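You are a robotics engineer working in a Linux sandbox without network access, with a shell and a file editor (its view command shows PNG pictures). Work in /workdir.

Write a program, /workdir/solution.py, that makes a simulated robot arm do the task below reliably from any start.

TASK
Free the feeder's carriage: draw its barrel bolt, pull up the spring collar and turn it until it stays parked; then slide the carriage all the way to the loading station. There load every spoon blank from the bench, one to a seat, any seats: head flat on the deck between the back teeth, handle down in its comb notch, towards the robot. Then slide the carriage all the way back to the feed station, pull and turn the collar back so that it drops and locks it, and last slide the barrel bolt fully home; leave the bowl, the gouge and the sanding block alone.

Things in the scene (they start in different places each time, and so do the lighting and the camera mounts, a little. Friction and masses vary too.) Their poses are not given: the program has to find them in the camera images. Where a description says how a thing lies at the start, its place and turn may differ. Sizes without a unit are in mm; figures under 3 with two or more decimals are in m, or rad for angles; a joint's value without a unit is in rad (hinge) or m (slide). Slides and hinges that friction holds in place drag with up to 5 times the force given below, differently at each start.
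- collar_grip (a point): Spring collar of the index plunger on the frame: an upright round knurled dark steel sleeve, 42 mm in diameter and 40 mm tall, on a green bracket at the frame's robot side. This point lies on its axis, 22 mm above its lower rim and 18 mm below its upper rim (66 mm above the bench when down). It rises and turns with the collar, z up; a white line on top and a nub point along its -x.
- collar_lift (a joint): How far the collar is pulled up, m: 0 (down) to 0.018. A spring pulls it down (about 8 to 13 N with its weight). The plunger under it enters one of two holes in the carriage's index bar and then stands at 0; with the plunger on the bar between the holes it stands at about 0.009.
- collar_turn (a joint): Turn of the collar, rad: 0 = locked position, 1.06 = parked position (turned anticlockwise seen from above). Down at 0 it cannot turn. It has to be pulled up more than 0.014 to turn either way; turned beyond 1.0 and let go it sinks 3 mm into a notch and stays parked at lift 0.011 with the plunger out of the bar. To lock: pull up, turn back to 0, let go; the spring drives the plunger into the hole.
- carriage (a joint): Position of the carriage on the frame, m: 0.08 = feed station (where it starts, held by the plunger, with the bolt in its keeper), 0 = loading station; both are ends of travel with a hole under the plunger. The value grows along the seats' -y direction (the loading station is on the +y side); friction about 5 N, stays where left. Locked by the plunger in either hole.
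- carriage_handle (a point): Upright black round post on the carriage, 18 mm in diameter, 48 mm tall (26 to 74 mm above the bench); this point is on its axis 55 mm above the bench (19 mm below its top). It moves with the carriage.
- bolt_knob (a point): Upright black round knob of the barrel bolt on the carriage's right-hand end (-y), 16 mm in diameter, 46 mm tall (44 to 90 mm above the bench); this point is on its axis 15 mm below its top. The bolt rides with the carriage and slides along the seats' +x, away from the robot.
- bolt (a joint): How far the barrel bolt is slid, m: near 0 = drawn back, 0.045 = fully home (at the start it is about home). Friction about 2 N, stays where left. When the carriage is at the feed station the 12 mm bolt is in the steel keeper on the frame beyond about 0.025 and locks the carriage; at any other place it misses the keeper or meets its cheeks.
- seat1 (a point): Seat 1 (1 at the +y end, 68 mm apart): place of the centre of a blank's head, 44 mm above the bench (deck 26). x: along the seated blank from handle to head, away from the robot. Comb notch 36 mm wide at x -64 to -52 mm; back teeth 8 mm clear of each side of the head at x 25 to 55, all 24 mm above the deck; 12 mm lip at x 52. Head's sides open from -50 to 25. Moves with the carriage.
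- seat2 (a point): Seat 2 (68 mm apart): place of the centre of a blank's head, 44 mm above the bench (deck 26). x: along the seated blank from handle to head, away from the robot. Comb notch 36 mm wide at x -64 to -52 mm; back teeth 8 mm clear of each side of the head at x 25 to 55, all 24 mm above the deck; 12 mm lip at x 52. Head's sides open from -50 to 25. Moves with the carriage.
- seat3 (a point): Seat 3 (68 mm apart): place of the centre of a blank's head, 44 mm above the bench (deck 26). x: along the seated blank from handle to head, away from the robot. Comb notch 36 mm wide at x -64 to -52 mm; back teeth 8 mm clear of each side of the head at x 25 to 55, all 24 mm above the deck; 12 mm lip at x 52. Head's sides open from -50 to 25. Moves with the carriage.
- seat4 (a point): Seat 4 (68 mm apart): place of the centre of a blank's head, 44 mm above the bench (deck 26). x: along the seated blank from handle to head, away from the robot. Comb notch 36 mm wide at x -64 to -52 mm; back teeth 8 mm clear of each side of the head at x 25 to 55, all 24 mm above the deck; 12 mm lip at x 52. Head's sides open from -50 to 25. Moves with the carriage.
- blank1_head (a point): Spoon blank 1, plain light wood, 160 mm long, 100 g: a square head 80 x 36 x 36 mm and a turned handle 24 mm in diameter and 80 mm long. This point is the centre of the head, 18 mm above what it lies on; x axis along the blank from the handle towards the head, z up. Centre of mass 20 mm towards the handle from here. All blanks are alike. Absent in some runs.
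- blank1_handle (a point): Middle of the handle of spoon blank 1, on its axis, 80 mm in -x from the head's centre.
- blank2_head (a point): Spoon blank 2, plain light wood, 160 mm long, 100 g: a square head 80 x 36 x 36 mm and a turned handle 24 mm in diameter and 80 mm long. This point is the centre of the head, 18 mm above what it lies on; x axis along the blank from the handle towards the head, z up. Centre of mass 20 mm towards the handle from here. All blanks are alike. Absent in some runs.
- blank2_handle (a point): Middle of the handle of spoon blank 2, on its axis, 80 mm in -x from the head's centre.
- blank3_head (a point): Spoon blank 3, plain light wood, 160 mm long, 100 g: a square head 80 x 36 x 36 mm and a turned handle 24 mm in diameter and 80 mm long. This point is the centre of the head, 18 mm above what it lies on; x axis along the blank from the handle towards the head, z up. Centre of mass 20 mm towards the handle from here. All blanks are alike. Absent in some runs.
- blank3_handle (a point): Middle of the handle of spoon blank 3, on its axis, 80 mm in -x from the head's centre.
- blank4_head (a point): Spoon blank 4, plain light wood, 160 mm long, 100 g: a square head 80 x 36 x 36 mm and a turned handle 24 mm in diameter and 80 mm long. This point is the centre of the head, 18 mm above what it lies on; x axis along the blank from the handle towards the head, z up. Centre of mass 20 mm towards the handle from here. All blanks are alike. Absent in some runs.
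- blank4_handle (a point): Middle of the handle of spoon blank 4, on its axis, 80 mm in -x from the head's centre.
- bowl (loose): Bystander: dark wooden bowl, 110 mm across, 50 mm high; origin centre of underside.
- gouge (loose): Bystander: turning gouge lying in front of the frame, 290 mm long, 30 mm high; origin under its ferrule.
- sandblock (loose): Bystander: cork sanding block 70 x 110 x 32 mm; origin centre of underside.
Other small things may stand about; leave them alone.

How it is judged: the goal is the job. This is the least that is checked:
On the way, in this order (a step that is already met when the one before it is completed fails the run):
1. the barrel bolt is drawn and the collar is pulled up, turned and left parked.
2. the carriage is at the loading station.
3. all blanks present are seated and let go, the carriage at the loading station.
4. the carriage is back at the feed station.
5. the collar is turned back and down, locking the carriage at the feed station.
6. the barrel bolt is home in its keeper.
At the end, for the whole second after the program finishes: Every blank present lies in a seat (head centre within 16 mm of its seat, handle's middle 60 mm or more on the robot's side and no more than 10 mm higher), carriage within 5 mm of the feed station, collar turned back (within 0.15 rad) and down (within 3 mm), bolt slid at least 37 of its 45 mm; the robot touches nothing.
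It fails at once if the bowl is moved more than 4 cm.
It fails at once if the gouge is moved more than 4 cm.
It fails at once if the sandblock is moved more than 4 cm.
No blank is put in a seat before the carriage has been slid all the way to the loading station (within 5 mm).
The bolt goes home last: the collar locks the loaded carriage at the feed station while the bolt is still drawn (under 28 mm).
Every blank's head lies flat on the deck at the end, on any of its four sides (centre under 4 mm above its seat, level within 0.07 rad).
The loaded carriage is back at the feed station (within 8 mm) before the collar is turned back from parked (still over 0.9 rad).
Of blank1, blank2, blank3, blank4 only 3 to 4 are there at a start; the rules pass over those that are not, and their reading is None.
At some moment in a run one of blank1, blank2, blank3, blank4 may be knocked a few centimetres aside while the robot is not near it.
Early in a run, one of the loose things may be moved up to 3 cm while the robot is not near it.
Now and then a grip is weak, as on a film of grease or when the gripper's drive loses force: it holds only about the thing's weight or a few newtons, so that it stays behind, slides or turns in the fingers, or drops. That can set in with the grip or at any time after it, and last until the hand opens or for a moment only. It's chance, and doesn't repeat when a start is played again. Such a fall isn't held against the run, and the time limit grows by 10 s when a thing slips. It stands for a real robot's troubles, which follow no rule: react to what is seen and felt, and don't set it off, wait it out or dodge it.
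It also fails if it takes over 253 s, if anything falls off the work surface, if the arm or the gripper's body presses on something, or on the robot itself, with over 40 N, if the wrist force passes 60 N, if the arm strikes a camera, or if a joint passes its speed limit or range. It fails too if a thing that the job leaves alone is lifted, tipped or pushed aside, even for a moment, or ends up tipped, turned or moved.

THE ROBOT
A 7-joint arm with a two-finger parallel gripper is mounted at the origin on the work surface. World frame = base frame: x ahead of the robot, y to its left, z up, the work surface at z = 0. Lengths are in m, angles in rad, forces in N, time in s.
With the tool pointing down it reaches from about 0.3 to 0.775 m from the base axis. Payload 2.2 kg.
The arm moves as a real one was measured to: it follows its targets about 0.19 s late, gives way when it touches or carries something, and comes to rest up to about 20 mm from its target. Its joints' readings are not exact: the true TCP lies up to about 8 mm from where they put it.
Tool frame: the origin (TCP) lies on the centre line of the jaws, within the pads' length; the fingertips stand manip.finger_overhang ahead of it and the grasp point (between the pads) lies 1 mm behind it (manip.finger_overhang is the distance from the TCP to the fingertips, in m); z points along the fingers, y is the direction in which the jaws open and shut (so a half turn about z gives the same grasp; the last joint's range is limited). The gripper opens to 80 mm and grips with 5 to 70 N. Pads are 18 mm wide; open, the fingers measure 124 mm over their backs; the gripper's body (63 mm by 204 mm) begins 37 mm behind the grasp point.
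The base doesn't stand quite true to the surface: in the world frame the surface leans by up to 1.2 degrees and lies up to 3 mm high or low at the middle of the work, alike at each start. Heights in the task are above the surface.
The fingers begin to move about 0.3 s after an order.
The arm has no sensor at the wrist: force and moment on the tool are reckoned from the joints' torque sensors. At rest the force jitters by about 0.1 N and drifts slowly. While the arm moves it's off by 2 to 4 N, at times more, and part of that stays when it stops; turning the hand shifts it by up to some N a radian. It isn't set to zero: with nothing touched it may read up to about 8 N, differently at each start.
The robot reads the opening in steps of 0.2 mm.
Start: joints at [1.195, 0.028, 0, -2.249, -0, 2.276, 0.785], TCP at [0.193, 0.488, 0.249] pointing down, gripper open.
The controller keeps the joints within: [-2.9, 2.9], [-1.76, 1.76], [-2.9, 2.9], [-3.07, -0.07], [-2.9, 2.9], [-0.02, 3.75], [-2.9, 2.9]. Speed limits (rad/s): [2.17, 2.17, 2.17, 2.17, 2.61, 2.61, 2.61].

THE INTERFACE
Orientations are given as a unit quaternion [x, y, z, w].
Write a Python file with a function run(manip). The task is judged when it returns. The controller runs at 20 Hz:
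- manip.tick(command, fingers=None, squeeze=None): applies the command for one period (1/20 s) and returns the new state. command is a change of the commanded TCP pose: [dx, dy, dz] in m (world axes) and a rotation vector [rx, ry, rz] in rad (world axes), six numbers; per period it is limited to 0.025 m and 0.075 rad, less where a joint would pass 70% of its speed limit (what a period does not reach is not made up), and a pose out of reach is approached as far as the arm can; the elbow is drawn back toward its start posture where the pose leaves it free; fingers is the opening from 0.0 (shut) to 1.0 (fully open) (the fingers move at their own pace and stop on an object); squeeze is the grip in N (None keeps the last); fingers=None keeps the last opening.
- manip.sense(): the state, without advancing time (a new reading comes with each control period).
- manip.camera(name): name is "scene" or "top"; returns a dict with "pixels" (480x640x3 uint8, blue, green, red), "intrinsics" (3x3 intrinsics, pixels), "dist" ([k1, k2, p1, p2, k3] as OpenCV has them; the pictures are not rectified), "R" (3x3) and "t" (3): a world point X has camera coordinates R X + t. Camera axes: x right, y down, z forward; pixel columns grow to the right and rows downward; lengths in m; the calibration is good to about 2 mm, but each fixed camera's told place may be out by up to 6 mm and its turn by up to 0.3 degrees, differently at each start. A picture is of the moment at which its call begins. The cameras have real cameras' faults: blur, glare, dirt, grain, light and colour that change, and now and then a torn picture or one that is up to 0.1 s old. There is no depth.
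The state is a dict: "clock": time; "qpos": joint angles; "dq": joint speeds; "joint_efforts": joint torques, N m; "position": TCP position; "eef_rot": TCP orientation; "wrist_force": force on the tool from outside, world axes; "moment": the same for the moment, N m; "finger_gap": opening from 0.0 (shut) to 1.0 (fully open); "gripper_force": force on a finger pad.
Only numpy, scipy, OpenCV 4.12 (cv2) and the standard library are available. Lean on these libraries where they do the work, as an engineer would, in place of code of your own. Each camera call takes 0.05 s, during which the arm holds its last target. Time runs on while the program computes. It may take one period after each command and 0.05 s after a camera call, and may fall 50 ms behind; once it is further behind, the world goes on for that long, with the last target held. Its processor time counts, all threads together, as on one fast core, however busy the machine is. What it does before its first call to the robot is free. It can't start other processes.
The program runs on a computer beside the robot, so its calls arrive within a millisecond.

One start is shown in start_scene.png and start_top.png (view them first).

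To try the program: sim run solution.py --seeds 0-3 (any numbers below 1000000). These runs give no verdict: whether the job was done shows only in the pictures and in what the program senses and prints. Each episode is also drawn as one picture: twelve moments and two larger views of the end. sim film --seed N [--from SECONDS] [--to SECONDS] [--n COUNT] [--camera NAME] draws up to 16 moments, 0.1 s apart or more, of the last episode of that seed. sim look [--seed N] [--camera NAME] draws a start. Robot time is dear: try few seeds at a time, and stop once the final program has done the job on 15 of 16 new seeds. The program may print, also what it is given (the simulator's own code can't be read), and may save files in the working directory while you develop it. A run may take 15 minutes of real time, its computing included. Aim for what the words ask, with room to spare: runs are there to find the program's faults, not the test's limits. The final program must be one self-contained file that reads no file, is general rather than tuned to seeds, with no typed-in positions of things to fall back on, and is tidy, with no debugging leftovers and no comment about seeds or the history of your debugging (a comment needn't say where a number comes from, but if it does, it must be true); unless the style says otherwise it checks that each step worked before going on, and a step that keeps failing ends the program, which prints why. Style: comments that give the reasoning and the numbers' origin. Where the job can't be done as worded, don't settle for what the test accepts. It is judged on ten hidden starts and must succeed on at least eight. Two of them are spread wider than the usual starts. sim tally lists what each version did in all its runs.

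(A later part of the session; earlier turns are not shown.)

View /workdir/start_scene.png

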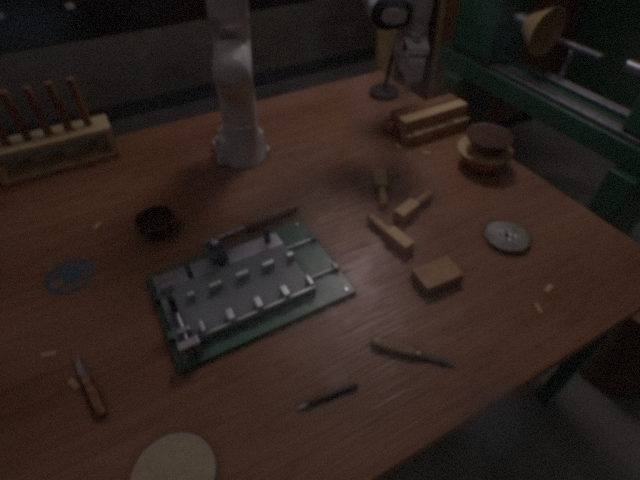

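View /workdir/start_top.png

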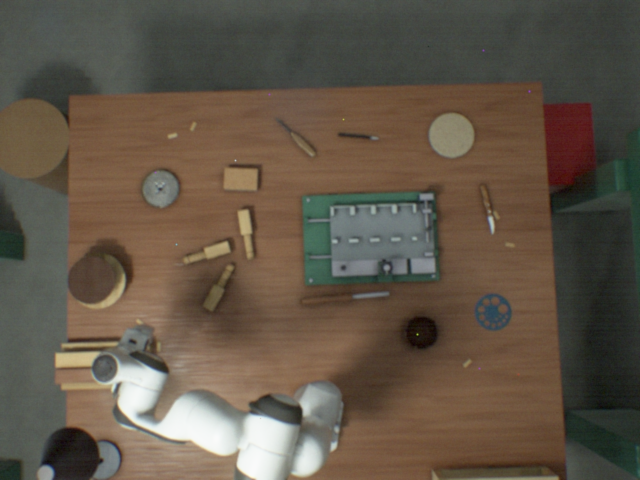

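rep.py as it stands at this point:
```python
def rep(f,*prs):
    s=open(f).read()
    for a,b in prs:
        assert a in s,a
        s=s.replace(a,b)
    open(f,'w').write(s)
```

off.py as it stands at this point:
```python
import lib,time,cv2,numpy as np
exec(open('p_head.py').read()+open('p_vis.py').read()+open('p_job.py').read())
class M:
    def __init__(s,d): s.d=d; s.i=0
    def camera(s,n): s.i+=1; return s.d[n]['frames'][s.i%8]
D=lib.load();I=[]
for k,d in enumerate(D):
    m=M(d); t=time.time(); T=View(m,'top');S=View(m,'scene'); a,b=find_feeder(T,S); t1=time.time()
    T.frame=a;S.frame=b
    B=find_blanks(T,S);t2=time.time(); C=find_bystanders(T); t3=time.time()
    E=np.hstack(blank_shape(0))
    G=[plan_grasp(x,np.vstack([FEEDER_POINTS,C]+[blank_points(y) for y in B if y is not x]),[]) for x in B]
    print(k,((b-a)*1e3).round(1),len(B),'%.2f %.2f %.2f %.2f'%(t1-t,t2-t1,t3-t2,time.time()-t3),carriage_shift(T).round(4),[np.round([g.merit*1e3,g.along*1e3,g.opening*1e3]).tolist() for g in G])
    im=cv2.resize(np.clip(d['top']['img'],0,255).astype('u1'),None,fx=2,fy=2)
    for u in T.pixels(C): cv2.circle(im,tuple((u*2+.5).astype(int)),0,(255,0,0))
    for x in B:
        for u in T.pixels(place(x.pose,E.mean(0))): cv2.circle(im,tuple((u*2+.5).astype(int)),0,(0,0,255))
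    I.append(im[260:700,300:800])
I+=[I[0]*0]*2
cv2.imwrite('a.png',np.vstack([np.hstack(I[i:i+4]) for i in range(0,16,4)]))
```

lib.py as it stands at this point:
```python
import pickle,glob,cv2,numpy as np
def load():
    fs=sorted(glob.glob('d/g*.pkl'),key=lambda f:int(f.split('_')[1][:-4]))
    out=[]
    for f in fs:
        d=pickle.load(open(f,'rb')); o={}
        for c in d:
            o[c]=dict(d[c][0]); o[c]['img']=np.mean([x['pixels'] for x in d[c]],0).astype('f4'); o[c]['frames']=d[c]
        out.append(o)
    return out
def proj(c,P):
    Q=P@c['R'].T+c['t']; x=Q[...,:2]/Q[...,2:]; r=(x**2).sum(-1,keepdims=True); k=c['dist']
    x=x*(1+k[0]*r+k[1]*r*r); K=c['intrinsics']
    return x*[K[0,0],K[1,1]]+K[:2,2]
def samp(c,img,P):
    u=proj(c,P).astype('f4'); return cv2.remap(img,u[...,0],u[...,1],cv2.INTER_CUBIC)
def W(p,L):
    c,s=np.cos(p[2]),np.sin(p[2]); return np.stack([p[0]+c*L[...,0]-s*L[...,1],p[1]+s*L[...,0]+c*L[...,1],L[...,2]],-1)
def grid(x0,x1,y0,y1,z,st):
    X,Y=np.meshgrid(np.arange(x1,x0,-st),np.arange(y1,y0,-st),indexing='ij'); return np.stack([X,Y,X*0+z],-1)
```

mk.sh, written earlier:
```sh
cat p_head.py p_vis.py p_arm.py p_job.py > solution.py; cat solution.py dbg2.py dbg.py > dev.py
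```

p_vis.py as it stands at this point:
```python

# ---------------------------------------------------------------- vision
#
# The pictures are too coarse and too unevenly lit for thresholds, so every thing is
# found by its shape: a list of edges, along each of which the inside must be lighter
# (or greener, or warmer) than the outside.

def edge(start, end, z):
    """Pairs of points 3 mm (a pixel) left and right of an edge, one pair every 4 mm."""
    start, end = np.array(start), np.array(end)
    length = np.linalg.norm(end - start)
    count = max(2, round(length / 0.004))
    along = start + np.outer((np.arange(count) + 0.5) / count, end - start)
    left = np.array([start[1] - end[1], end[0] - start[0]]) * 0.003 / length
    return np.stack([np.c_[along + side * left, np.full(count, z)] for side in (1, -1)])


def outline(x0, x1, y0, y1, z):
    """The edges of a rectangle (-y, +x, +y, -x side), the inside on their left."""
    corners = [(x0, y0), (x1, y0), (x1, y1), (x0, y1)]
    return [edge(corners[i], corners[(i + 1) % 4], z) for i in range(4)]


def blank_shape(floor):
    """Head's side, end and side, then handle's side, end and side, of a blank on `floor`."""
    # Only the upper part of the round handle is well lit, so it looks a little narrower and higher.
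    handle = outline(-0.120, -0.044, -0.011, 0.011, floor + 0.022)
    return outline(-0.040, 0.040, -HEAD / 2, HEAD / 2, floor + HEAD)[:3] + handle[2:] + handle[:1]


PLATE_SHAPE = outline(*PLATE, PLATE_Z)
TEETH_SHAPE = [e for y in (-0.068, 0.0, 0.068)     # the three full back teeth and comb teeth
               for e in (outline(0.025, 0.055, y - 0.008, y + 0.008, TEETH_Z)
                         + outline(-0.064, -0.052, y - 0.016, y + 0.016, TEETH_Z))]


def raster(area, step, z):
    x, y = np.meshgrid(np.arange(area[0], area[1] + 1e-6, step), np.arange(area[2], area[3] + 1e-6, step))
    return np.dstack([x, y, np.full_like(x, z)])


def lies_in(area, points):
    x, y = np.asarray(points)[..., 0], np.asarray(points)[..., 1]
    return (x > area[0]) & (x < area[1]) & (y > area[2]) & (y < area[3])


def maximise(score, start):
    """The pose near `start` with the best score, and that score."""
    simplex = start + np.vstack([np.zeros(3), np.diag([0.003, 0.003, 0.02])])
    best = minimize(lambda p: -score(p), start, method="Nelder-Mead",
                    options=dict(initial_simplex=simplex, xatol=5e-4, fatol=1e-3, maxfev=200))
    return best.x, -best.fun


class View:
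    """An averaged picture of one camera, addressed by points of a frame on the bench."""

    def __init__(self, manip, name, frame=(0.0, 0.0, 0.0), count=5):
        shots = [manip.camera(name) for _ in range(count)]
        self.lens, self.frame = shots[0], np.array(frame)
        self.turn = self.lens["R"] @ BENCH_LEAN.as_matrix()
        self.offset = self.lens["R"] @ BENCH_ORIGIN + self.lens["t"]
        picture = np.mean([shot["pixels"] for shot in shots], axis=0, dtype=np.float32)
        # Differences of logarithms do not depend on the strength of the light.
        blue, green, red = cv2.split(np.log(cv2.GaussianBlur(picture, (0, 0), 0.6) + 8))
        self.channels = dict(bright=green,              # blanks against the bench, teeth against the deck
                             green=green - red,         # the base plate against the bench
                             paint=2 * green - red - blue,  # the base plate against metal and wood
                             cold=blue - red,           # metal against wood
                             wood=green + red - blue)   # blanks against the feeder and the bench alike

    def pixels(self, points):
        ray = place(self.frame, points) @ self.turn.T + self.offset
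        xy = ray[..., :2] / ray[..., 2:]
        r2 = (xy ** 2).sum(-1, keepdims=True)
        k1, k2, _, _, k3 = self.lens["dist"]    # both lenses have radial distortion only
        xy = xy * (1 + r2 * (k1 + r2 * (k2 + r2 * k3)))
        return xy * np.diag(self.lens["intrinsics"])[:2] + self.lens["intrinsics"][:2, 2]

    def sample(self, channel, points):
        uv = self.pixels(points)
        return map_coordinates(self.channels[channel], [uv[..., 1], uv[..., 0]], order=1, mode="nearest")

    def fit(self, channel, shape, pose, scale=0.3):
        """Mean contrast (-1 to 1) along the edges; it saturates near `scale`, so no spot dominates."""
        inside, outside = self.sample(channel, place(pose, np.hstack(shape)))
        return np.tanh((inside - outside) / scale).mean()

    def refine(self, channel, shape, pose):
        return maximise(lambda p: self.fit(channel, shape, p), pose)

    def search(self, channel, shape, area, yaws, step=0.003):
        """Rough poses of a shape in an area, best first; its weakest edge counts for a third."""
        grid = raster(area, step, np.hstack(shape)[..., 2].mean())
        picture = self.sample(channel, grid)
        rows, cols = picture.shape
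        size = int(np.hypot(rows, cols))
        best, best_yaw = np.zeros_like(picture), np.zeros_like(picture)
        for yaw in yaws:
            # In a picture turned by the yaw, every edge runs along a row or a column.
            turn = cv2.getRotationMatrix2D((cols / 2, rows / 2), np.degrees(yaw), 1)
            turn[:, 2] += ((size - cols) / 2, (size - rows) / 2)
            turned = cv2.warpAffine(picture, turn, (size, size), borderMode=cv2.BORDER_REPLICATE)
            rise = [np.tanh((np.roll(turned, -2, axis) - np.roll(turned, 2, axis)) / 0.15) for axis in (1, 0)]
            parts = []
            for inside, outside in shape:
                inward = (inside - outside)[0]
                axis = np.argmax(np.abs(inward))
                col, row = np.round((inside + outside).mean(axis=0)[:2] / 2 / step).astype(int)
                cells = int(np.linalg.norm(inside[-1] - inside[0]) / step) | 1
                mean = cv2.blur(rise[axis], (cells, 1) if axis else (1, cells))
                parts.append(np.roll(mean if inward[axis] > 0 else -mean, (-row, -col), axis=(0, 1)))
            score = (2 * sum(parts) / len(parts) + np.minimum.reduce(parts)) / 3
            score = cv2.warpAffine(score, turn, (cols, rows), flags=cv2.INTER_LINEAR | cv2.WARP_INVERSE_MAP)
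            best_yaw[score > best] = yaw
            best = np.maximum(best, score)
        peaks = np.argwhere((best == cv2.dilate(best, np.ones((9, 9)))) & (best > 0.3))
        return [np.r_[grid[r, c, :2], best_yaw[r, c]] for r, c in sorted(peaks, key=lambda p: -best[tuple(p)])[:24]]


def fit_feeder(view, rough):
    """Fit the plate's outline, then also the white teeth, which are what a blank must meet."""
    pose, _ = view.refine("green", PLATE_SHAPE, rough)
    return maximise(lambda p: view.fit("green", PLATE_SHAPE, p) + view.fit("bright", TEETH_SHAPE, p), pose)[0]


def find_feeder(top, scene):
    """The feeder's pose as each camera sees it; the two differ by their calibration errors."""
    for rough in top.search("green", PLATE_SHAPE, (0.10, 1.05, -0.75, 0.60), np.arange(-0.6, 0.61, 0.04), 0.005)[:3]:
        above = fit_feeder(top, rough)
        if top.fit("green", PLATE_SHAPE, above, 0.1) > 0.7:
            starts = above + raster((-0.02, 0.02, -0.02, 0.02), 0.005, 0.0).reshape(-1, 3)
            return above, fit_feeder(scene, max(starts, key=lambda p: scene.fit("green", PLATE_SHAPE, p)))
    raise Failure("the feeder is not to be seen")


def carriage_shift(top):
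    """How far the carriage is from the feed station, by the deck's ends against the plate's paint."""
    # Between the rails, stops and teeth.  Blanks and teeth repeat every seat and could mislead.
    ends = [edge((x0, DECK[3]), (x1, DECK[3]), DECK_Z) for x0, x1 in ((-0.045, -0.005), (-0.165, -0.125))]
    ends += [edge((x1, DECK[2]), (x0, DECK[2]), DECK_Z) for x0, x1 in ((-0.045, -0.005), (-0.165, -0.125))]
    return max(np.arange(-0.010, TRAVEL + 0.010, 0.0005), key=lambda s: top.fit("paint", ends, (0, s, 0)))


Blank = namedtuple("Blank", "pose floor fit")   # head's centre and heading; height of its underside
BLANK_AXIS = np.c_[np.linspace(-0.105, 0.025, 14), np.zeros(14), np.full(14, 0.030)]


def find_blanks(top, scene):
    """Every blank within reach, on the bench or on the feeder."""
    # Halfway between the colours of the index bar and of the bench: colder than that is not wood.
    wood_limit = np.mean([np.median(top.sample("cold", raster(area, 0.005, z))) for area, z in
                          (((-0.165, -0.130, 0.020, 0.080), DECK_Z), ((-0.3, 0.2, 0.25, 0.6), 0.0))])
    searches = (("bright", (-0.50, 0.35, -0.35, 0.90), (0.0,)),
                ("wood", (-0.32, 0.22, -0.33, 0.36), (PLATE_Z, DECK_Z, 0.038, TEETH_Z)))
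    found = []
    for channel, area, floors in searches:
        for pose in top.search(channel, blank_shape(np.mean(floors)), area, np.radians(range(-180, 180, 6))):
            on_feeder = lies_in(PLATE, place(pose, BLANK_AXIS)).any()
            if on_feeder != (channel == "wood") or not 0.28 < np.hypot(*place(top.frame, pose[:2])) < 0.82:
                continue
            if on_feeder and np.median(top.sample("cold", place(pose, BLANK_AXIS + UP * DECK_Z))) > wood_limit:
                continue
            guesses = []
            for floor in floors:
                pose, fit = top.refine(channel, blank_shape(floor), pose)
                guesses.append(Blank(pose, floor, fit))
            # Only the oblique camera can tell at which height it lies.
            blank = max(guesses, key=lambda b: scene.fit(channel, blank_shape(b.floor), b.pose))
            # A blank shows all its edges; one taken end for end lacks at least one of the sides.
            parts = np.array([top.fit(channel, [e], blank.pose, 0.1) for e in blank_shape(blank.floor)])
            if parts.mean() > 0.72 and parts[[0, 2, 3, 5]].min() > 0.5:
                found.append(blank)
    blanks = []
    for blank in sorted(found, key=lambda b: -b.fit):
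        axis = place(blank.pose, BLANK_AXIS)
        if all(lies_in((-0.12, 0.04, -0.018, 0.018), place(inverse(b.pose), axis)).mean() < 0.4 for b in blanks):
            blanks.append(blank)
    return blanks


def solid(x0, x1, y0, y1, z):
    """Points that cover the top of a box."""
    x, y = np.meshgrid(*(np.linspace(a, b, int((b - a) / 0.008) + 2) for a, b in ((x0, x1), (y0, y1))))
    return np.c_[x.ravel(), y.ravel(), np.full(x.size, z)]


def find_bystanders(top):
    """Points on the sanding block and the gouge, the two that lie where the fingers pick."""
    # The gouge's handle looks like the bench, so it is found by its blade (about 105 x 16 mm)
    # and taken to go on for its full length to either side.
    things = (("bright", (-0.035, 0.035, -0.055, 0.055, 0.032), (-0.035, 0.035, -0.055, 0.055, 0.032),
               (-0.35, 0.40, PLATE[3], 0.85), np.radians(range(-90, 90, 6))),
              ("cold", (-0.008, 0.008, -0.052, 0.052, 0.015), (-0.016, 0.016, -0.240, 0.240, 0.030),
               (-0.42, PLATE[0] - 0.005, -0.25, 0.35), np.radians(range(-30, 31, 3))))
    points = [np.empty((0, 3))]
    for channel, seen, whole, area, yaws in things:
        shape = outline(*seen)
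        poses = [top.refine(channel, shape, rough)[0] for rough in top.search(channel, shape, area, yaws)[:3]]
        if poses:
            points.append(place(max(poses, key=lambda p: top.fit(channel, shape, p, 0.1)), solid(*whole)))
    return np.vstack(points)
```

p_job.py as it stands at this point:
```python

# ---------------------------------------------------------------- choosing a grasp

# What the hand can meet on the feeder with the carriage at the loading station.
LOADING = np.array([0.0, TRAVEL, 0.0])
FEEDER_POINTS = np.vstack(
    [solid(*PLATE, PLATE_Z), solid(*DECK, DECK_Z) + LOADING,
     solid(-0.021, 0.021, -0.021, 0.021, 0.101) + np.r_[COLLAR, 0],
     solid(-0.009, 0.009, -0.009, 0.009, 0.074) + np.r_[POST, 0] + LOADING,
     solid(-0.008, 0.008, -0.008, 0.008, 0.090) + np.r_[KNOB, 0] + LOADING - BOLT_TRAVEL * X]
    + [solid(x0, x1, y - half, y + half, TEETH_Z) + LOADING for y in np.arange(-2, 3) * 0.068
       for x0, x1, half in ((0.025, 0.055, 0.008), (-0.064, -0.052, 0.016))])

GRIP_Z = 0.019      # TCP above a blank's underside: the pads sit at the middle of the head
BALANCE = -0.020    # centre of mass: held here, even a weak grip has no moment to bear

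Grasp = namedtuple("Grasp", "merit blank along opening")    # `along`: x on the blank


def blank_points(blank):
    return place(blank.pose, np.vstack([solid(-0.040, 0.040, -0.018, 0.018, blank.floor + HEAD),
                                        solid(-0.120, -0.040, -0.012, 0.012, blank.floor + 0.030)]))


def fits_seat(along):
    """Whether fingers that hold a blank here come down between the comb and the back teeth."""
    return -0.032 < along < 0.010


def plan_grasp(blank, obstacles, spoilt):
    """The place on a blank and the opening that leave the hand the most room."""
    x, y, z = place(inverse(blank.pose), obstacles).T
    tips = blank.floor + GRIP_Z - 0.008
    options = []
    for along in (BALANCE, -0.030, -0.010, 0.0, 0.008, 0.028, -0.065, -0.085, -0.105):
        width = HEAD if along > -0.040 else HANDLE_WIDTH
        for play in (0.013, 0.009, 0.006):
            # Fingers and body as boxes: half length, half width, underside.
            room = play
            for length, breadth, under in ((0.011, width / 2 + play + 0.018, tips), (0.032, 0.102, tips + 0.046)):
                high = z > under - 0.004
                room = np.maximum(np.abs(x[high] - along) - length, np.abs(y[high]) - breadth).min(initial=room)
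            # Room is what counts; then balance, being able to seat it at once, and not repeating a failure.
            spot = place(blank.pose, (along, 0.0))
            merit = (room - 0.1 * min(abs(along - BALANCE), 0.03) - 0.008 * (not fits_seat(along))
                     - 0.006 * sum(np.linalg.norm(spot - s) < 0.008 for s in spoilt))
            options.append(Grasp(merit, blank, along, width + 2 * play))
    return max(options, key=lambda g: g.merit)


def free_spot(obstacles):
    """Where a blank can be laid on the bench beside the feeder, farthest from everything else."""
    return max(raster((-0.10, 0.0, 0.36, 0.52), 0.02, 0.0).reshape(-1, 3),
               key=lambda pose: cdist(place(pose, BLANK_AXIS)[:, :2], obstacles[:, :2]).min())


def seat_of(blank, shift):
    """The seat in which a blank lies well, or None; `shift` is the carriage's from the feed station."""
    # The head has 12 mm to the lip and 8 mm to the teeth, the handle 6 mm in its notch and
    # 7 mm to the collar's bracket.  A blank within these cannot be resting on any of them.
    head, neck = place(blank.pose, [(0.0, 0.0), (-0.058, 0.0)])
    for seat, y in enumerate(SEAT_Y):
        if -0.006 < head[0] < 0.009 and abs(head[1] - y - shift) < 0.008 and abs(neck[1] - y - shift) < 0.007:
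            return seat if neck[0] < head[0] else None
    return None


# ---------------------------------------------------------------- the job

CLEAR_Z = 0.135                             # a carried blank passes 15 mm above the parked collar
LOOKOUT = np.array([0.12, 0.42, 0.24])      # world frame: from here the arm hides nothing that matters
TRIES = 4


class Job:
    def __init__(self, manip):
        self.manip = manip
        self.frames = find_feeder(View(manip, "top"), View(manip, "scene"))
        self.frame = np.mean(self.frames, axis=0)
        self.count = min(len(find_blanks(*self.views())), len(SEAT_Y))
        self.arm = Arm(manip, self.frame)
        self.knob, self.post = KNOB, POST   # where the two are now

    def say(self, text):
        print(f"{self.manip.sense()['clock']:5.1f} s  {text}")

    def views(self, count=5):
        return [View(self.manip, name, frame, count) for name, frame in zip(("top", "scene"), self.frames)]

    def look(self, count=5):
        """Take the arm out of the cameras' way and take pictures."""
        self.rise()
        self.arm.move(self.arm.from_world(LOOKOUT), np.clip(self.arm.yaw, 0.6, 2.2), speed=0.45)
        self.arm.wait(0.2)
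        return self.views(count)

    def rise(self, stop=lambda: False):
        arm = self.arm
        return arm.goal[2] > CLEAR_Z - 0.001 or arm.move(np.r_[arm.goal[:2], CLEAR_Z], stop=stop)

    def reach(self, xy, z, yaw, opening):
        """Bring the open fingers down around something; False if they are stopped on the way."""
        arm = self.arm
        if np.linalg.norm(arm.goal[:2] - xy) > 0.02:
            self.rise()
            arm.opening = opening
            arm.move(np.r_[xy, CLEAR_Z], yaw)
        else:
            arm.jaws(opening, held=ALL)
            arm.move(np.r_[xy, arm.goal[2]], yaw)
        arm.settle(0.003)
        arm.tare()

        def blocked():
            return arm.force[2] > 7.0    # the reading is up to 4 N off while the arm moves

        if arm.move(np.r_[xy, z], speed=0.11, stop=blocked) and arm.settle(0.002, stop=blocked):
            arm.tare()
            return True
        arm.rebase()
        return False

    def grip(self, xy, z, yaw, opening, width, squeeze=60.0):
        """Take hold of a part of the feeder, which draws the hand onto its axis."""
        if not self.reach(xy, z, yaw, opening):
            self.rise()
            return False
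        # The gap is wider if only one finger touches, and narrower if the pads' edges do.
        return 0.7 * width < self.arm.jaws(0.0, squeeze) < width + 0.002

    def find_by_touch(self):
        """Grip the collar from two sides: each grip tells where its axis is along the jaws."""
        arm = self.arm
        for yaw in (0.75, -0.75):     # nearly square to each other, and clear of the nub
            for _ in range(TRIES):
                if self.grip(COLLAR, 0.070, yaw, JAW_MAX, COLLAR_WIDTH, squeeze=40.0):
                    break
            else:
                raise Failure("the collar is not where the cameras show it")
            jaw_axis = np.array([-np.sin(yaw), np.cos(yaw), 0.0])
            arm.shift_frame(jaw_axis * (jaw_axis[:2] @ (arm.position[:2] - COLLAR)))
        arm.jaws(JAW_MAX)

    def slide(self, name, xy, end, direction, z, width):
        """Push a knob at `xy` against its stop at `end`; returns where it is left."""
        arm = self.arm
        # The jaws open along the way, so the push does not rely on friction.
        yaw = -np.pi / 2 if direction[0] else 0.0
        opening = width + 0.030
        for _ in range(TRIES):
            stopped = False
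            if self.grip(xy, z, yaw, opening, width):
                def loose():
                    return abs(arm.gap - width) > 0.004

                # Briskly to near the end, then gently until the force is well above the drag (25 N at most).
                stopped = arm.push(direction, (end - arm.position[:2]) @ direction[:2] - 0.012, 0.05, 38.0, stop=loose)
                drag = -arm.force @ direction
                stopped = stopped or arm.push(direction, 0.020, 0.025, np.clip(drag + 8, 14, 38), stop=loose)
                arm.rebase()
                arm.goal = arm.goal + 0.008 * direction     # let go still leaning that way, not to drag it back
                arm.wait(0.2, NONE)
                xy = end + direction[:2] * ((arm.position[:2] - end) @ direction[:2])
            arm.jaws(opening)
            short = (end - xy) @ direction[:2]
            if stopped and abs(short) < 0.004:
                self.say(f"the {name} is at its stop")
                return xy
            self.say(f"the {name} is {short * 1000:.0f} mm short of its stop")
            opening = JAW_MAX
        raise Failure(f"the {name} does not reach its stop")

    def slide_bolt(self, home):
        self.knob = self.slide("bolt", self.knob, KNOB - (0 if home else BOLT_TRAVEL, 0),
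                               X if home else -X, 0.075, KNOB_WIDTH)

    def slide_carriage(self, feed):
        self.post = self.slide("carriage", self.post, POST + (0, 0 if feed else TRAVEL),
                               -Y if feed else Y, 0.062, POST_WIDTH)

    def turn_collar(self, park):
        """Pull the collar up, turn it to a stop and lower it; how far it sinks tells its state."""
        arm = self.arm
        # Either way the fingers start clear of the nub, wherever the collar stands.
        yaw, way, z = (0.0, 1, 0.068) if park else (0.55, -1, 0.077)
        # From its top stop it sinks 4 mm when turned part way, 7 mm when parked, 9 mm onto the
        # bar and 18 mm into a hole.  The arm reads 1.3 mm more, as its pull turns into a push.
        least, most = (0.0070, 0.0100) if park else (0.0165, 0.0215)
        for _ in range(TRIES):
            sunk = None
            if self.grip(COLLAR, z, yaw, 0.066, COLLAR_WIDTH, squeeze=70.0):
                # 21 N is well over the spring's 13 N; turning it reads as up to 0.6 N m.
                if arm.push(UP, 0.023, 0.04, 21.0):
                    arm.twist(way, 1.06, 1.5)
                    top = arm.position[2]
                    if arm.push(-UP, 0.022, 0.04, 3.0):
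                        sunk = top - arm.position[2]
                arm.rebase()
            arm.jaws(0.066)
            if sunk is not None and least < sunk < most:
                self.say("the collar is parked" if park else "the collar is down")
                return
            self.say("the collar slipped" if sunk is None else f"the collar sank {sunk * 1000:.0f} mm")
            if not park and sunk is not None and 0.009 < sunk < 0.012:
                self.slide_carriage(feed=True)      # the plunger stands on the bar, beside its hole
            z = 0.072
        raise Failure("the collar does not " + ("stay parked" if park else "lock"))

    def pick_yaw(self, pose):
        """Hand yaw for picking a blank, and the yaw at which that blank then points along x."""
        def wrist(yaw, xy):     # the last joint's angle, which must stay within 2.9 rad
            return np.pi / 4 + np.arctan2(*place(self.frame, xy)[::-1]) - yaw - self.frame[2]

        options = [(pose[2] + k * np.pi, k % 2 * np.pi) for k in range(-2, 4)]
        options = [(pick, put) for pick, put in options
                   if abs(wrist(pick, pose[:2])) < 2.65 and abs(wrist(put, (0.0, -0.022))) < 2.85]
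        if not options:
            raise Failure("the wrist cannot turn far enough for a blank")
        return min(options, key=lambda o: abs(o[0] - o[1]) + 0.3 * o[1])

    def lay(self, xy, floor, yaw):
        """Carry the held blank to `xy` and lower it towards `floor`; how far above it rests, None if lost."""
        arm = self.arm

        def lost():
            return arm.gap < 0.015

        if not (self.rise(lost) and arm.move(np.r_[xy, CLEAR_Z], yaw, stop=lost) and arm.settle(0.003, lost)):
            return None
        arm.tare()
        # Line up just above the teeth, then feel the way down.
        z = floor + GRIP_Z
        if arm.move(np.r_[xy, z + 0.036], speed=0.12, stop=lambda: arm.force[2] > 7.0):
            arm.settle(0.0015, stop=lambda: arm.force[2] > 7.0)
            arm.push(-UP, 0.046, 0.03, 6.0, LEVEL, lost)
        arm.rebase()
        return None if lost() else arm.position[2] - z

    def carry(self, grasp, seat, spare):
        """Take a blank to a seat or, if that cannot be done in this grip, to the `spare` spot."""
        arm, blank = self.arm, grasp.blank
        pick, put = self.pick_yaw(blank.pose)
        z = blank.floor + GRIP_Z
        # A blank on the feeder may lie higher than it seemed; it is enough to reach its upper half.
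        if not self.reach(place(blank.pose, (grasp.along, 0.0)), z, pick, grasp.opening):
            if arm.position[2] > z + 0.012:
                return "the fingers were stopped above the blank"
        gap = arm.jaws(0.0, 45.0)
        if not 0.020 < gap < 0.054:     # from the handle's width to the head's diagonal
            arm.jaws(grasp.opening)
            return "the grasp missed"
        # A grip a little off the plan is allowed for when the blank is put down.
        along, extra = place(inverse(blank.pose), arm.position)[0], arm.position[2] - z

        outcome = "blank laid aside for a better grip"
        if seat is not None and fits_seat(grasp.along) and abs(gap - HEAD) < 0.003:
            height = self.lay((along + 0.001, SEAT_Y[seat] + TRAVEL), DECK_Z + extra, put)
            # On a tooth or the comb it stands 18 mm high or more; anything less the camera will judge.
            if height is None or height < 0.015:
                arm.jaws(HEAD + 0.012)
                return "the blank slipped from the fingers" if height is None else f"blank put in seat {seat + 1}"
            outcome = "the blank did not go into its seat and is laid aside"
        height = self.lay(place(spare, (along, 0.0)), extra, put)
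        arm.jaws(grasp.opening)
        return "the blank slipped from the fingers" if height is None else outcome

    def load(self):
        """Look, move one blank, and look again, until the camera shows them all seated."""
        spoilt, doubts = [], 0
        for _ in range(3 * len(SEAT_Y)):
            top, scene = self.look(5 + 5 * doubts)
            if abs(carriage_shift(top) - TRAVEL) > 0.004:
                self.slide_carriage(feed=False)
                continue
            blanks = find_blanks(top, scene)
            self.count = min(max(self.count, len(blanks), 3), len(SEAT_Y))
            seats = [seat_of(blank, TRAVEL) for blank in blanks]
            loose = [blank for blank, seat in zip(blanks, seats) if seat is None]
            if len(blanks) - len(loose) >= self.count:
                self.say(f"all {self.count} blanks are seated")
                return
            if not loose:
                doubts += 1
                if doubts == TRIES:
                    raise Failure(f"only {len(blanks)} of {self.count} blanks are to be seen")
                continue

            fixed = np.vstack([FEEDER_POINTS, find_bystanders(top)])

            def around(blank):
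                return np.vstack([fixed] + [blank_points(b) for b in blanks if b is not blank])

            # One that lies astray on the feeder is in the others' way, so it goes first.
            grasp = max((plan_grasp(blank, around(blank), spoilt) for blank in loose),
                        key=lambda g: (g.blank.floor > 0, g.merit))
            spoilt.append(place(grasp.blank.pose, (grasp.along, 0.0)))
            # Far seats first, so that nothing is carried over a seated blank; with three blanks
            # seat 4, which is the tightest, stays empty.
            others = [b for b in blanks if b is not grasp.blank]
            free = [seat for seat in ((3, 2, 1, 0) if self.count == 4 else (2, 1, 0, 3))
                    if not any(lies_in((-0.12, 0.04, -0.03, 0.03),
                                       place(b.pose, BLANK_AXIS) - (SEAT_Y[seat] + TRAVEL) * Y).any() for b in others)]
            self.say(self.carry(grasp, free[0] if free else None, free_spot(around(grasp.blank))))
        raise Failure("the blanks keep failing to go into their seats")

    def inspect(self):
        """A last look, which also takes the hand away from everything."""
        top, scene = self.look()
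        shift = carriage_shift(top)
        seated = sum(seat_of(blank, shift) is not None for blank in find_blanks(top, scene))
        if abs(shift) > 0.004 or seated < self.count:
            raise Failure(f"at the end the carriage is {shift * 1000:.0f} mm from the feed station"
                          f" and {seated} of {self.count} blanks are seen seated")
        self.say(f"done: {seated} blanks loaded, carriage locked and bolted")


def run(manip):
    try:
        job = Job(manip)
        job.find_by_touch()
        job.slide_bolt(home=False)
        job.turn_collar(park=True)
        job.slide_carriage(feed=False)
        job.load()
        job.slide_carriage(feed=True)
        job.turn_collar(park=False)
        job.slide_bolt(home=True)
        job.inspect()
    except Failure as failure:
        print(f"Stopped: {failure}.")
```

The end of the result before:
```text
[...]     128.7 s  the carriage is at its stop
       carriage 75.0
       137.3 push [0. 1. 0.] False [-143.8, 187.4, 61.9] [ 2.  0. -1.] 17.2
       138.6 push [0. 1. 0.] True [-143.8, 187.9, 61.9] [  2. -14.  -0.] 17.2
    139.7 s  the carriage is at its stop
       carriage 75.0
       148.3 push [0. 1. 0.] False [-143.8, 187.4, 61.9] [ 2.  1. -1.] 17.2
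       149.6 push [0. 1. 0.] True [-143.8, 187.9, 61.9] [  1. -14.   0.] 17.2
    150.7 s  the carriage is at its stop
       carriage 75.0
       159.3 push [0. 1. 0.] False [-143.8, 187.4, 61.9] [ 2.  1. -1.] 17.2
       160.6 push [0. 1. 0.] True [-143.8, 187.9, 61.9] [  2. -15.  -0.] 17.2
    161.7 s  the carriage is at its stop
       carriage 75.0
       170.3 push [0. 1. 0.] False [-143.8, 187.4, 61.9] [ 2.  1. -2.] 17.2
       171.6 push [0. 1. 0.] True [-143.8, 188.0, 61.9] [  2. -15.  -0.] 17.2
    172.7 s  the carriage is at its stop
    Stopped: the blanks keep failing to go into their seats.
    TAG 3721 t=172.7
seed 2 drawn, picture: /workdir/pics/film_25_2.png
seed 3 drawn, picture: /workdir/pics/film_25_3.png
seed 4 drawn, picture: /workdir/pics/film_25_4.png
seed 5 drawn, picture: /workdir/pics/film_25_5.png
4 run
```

```bash
cd /workdir; python3 - <<'E'
from rep import rep
s=open('p_vis.py').read(); i=s.index('def carriage_shift'); j=s.index('Blank = ')
s=s[:i]+'''def carriage_shift(top):
    """How far the carriage is from the feed station."""
    # The teeth give the exact place but repeat every seat, so the deck's ends against the
    # plate's paint, whose shadows blur them by a few mm, first give the rough one.
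    spans = ((-0.045, -0.005), (-0.165, -0.125))    # clear of the rails and stops
    ends = ([edge((x0, DECK[3]), (x1, DECK[3]), DECK_Z) for x0, x1 in spans]
            + [edge((x1, DECK[2]), (x0, DECK[2]), DECK_Z) for x0, x1 in spans])
    rough = max(np.arange(-0.010, TRAVEL + 0.010, 0.002), key=lambda s: top.fit("paint", ends, (0, s, 0)))
    return max(rough + np.arange(-0.020, 0.020, 0.0005), key=lambda s: top.fit("white", TEETH_SHAPE, (0, s, 0)))


'''+s[j:]
s=s.replace("""                             paint=""","""                             white=blue,                # teeth against the deck and the blanks
                             paint=""")
open('p_vis.py','w').write(s)
rep('p_job.py',("""            if abs(carriage_shift(top) - TRAVEL) > 0.004:
""","""            if abs(carriage_shift(top) - TRAVEL) > 0.004:
                nudges += 1
                if nudges > 2:
                    raise Failure("the carriage is not seen at the loading station")
"""),("spoilt, doubts = [], 0","spoilt, doubts, nudges = [], 0, 0"))
E
cat > off2.py <<'E'
import sys,pickle,glob,cv2,numpy as np
exec(open('p_head.py').read()+open('p_vis.py').read()+open('p_job.py').read())
class M:
    def __init__(s,r): s.r=r
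    def camera(s,n): return s.r
def views(tag):
    L,P=pickle.load(open('d/r%s.pkl'%tag,'rb'))
    V=[(t,View(M(r),n,count=1)) for t,n,r in P]
    fr=find_feeder(V[0][1],V[1][1]); out=[]
    for (t,a),(_,b) in zip(V[2::2],V[3::2]): a.frame,b.frame=fr; out.append((t,a,b))
    return out
if __name__=='__main__':
    for tag in sys.argv[1:]: print(tag,[round(carriage_shift(a)*1e3,1) for t,a,b in views(tag)])
E
python3 off2.py 6377 9220 564 3721 | sed 's/np.float64//g'; python3 off.py | cut -d'[' -f2 | awk '{printf "%s ",$NF}'; sh mk.sh;  sim run dev.py --seeds 2
```

```text
6377 [(1.0), (81.0), (81.0), (81.0), (81.0), (81.0), (81.0), (81.0), (81.0), (81.0), (81.0), (81.0), (81.0)]
9220 [(1.0), (81.0), (81.0), (81.0), (81.0), (81.0), (81.0), (81.0), (81.0), (81.0), (81.0), (81.0), (81.0)]
564 [(1.5), (80.0), (80.0), (80.0), (80.0), (80.0), (80.0), (80.0), (80.0), (80.0), (80.0), (80.0), (80.0)]
3721 [(0.0), (80.0), (80.0), (80.0), (80.0), (80.0), (80.0), (80.0), (80.0), (80.0), (80.0), (80.0), (80.0)]
0.001 0.0005 0.001 0.0005 0.0015 0.0 0.001 0.0005 0.001 0.001 0.0005 0.001 0.0 0.0005 seed 2: ran (157.27 s, 7.47 s of it while the program computed)
  peaks (forces smoothed over 0.04 s; joint_speed as a share of its limit): {'wrist_N': 33.63, 'joint_speed': 0.65}
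  printed:
       B [85.2, 309.0, -1362.8] f0 q0.81 [-104.4, 484.5, -2851.3] f0 q0.80 [-79.2, 326.3, -460.1] f0 q0.78 [-136.1, 625.5, -485.2] f0 q0.74
       shift [1.7, -1.8, -0.0] gap 41.2
       shift [-5.2, -5.6, -0.0] gap 41.2
       19.1 push [-1. -0. -0.] False [-65.4, -173.8, 73.2] [3. 4. 3.] 15.0
       20.1 push [-1. -0. -0.] True [-78.2, -173.6, 73.2] [15.  2. -0.] 15.2
     21.2 s  the bolt is at its stop
       27.8 push [0. 0. 1.] True [-148.4, -30.0, 84.8] [  5.  -4. -23.] 41.0
       twist to 1.090 Mz -2.11 [-149.0, -28.6, 84.8]
       31.1 push [-0. -0. -1.] True [-149.3, -28.3, 76.4] [-1.  4.  4.] 41.0
     32.0 s  the collar is parked
       39.4 push [0. 1. 0.] False [-143.2, 175.1, 61.5] [ -0. -10.  -2.] 17.2
       40.2 push [0. 1. 0.] True [-143.1, 188.0, 61.4] [ -0. -18.  -3.] 17.2
     41.3 s  the carriage is at its stop
       carriage 81.0
       B [85.2, 309.0, -1362.3] f0 q0.80 [-104.4, 484.6, -2852.5] f0 q0.80 [-79.1, 326.3, -458.0] f0 q0.79 [-136.1, 625.4, -486.3] f0 q0.74 [-459.9, 708.9, -1189.9] f0 q0.58
       58.5 push [-0. -0. -1.] True [-18.0, -22.4, 44.9] [-2.  2.  7.] 35.6
       lay 1.0 [-18.8, -22.0]
       grasp [13.0, -20.0, 62.0]
     59.2 s  blank put in seat 4
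       carriage 81.0
       B [2.2, -22.1, 29.3] f26 q0.92 [-104.3, 484.5, -2852.0] f0 q0.80 [-78.9, 326.2, -458.7] f0 q0.79 [-164.5, 660.3, -534.4] f0 q0.73 [-457.4, 713.3, -1199.2] f0 q0.61
       81.0 push [-0. -0. -1.] True [-20.4, 45.4, 45.3] [-1.  1.  6.] 35.6
       lay 0.9 [-21.5, 46.0]
       grasp [13.0, -20.0, 62.0]
     81.8 s  blank put in seat 3
       carriage 80.5
       B [1.6, -22.3, 29.1] f26 q0.94 [2.0, 44.7, -10.3] f26 q0.93 [-78.8, 326.2, -458.7] f0 q0.79 [-164.6, 660.3, -536.1] f0 q0.72 [-458.5, 712.4, -1185.2] f0 q0.60
       99.3 push [-0. -0. -1.] True [-17.7, 113.9, 46.0] [-2. -0.  7.] 35.6
       lay 0.8 [-18.2, 114.0]
       grasp [13.0, -20.0, 62.0]
    100.1 s  blank put in seat 2
       carriage 80.0
       B [2.0, 44.6, -10.0] f26 q0.94 [1.5, -22.3, 27.9] f26 q0.94 [1.4, 112.8, -7.6] f26 q0.92 [-164.6, 660.2, -535.1] f0 q0.73 [-459.2, 709.7, -1189.0] f0 q0.60
       116.3 push [-0. -0. -1.] True [-18.3, 181.9, 43.1] [-3. -1.  7.] 35.6
       lay -0.0 [-18.7, 182.0]
       grasp [13.0, -20.0, 62.0]
    117.1 s  blank put in seat 1
       carriage 80.0
       B [2.0, 44.6, -11.4] f26 q0.94 [1.6, 112.8, -7.3] f26 q0.94 [1.7, -22.2, 29.5] f26 q0.94 [-0.7, 180.4, -6.4] f26 q0.93 [-459.8, 709.6, -1194.6] f0 q0.59
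    122.0 s  all 4 blanks are seated
       129.7 push [-0. -1. -0.] False [-144.1, 116.9, 62.2] [ 4.  8. -4.] 17.2
       130.6 push [-0. -1. -0.] True [-144.2, 105.9, 62.3] [ 3. 16. -2.] 17.2
    131.7 s  the carriage is at its stop
       137.5 push [0. 0. 1.] True [-150.1, -29.6, 84.4] [  2.  -2. -21.] 41.0
       twist to -0.529 Mz 2.29 [-150.1, -29.9, 84.6]
       141.1 push [-0. -0. -1.] True [-150.0, -29.9, 65.7] [-3. -2.  3.] 41.0
    142.0 s  the collar is down
       148.5 push [1. 0. 0.] False [-41.7, -172.3, 74.8] [-4. -2. -3.] 15.0
       149.3 push [1. 0. 0.] True [-31.6, -172.5, 74.8] [-14.   1.  -1.] 15.0
    150.4 s  the bolt is at its stop
       carriage 0.5
       B [0.9, -35.6, -11.3] f26 q0.94 [1.4, 32.6, -9.1] f26 q0.93 [-1.4, 100.2, -4.4] f26 q0.93 [1.8, -102.0, 35.6] f26 q0.92 [-457.2, 715.8, -1194.7] f0 q0.61
    155.8 s  done: 4 blanks loaded, carriage locked and bolted
    TAG 6377 t=154.4
seed 2 drawn, picture: /workdir/pics/film_26_2.png
1 run
```

View /workdir/pics/film_26_2.png

```bash
cd /workdir; cat > off3.py <<'E'
from off2 import *
import lib
S=[]
class M2:
    def __init__(s,d): s.d=d; s.i=0
    def camera(s,n): s.i+=1; return s.d[n]['frames'][s.i%8]
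for k,d in enumerate(lib.load()):
    T,C=View(M2(d),'top'),View(M2(d),'scene'); T.frame,C.frame=find_feeder(T,C); S.append((k,T,C))
S+=views('6377')
for k,top,sc in S:
    a,b=[np.median(top.sample("cold", raster(area, 0.005, z))) for area, z in (((-0.165, -0.130, 0.020, 0.080), DECK_Z), ((-0.3, 0.2, 0.25, 0.6), 0.0))]
    print(round(k),'%.2f %.2f'%(a,b),end=' | ')
    for x in find_blanks(top,sc):
        c=np.median(top.sample("cold", place(x.pose, BLANK_AXIS + UP * x.floor)))
        ch='wood' if x.floor else 'bright'
        s=max(sc.fit(ch,blank_shape(x.floor),x.pose+d,.1) for d in raster((-.012,.012,-.012,.012),.003,0).reshape(-1,3))
        p=np.array([top.fit(ch,[e],x.pose,.1) for e in blank_shape(x.floor)])
        print('c%.2f s%.2f m%.2f/%.2f'%((c-b)/(a-b),s,p.mean(),p[[0,2,3,5]].min()),end='; ')
    print()
t,top,sc=S[-2]
cv2.imwrite('a.png',np.hstack([cv2.resize(top.lens['pixels'][150:480,0:460],None,fx=2.5,fy=2.5,interpolation=cv2.INTER_CUBIC)]))
E
python3 off3.py
```

View /workdir/a.png

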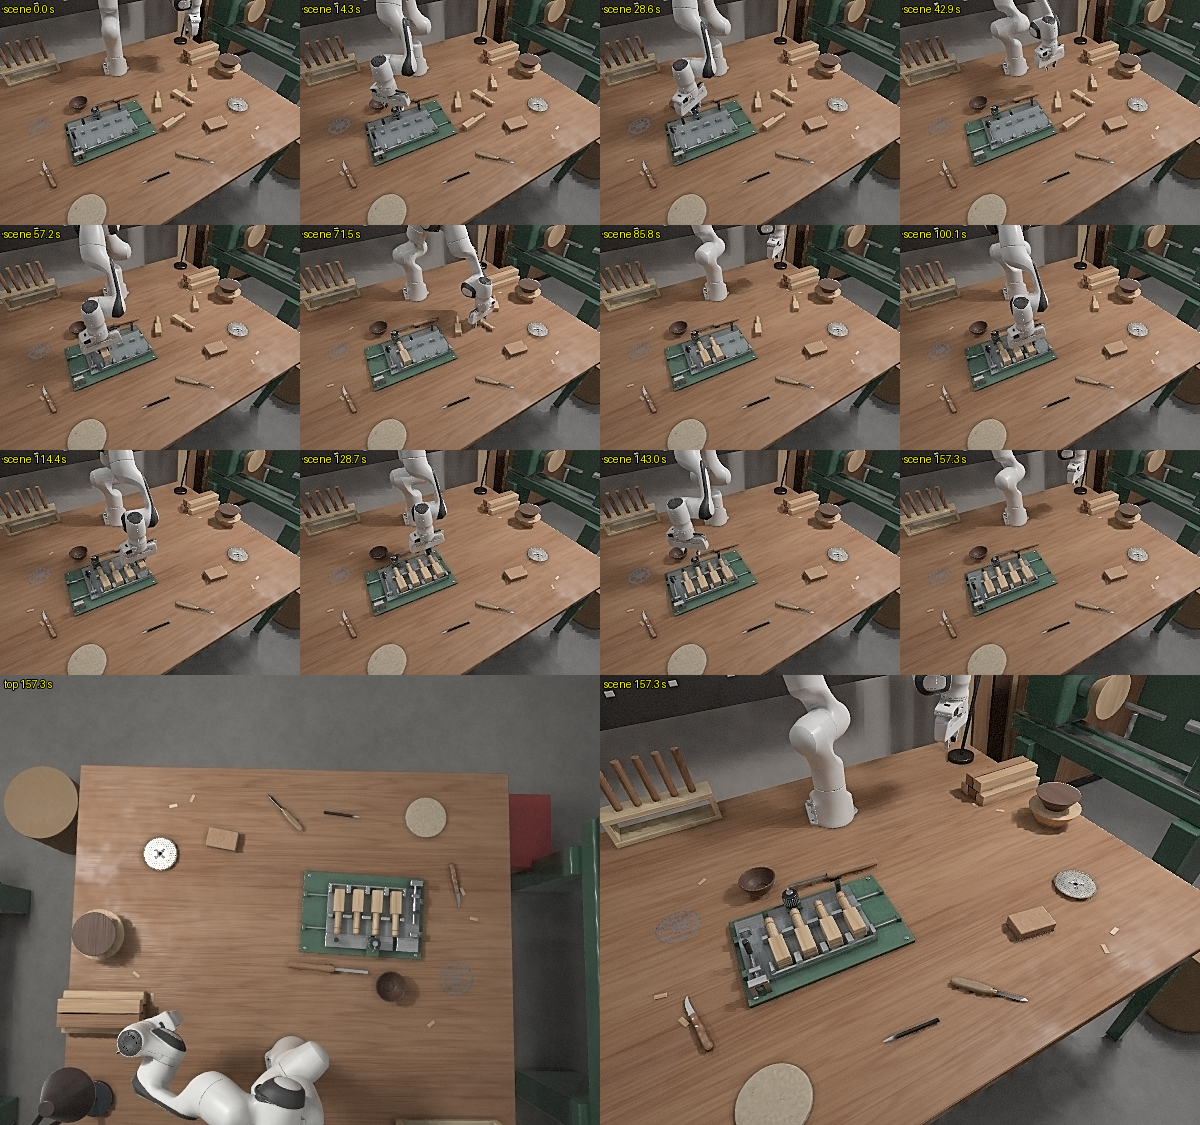

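```text
0 0.07 -0.45 | c0.16 s0.96 m0.97/0.98; c0.21 s0.86 m0.96/0.93; c0.17 s0.84 m0.90/0.94; c0.16 s0.71 m0.93/0.88; 
1 0.12 -0.48 | c0.17 s0.95 m0.99/0.99; c0.19 s0.70 m0.99/0.99; c0.20 s0.88 m0.98/0.99; c0.20 s0.83 m0.99/0.99; 
2 -0.02 -0.67 | c0.24 s0.95 m0.97/0.99; c0.29 s0.91 m0.97/0.99; c0.26 s0.94 m0.93/0.99; c0.25 s0.88 m0.89/0.97; 
3 0.05 -0.46 | c0.19 s0.94 m0.98/0.99; c0.19 s0.96 m0.99/0.99; c0.09 s0.94 m0.99/0.98; c0.09 s0.96 m0.98/0.99; 
4 0.01 -0.61 | c0.12 s0.80 m0.98/0.95; c0.14 s0.78 m0.97/0.93; c0.12 s0.84 m0.89/0.90; 
5 0.18 -0.28 | c0.03 s0.89 m0.96/0.99; c0.11 s0.92 m0.98/0.98; c0.10 s0.94 m0.97/0.95; 
6 -0.01 -0.67 | c0.26 s0.76 m0.99/0.99; c0.31 s0.78 m0.96/0.98; c0.24 s0.83 m0.88/0.95; 
7 -0.03 -0.56 | c0.14 s0.85 m0.99/0.99; c0.04 s0.84 m0.99/0.97; c0.02 s0.97 m0.97/0.99; c0.09 s0.97 m0.96/0.98; 
8 0.04 -0.61 | c0.15 s0.87 m0.99/0.99; c0.18 s0.94 m0.99/0.96; c0.17 s0.88 m0.96/0.97; 
9 0.01 -0.49 | c0.43 s0.78 m0.96/0.97; c0.33 s0.93 m0.98/0.97; c0.44 s0.69 m0.80/0.76; c0.21 s0.89 m0.92/0.85; 
10 0.07 -0.58 | c0.15 s0.80 m0.98/0.99; c0.17 s0.93 m0.99/0.99; c0.12 s0.86 m0.98/0.96; c0.19 s0.91 m0.98/0.97; 
11 0.02 -0.32 | c0.46 s0.99 m0.98/0.97; c0.15 s0.93 m0.96/0.97; c0.52 s0.98 m0.95/0.90; c0.07 s0.86 m0.93/0.94; 
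12 -0.01 -0.66 | c0.25 s0.89 m0.99/0.98; c0.23 s0.77 m0.99/0.99; c0.22 s0.74 m0.95/0.98; c0.24 s0.73 m0.97/0.96; 
13 -0.00 -0.44 | c-0.02 s0.93 m0.98/0.99; c0.09 s0.97 m0.96/0.95; c0.15 s0.84 m0.85/0.87; 
1 -0.03 -0.67 | c0.24 s0.96 m0.97/0.99; c0.30 s0.91 m0.97/0.99; c0.26 s0.94 m0.93/0.98; c0.26 s0.88 m0.89/0.97; 
44 -0.03 -0.67 | c0.25 s0.96 m0.97/0.99; c0.28 s0.91 m0.97/0.98; c0.27 s0.94 m0.94/0.99; c0.26 s0.88 m0.89/0.97; c0.91 s-0.06 m0.84/0.64; 
63 -0.03 -0.68 | c0.19 s0.99 m1.00/1.00; c0.29 s0.91 m0.97/0.98; c0.27 s0.94 m0.94/0.99; c0.25 s0.88 m0.90/0.97; c0.93 s-0.08 m0.84/0.63; 
86 -0.02 -0.67 | c0.20 s0.99 m1.00/1.00; c0.26 s0.99 m1.00/1.00; c0.27 s0.94 m0.94/0.99; c0.26 s0.88 m0.90/0.96; c0.92 s-0.10 m0.84/0.63; 
104 -0.02 -0.67 | c0.24 s0.99 m1.00/1.00; c0.19 s0.99 m1.00/1.00; c0.24 s0.98 m1.00/1.00; c0.25 s0.88 m0.90/0.96; c0.91 s-0.11 m0.84/0.65; 
121 -0.03 -0.67 | c0.26 s0.99 m1.00/1.00; c0.23 s0.98 m1.00/1.00; c0.20 s0.99 m1.00/1.00; c0.19 s0.98 m1.00/1.00; c0.93 s-0.10 m0.83/0.63; 
155 -0.02 -0.67 | c0.23 s0.99 m1.00/1.00; c0.23 s0.99 m1.00/1.00; c0.18 s0.99 m1.00/1.00; c0.18 s0.99 m1.00/1.00; c0.91 s-0.09 m0.83/0.66;
```

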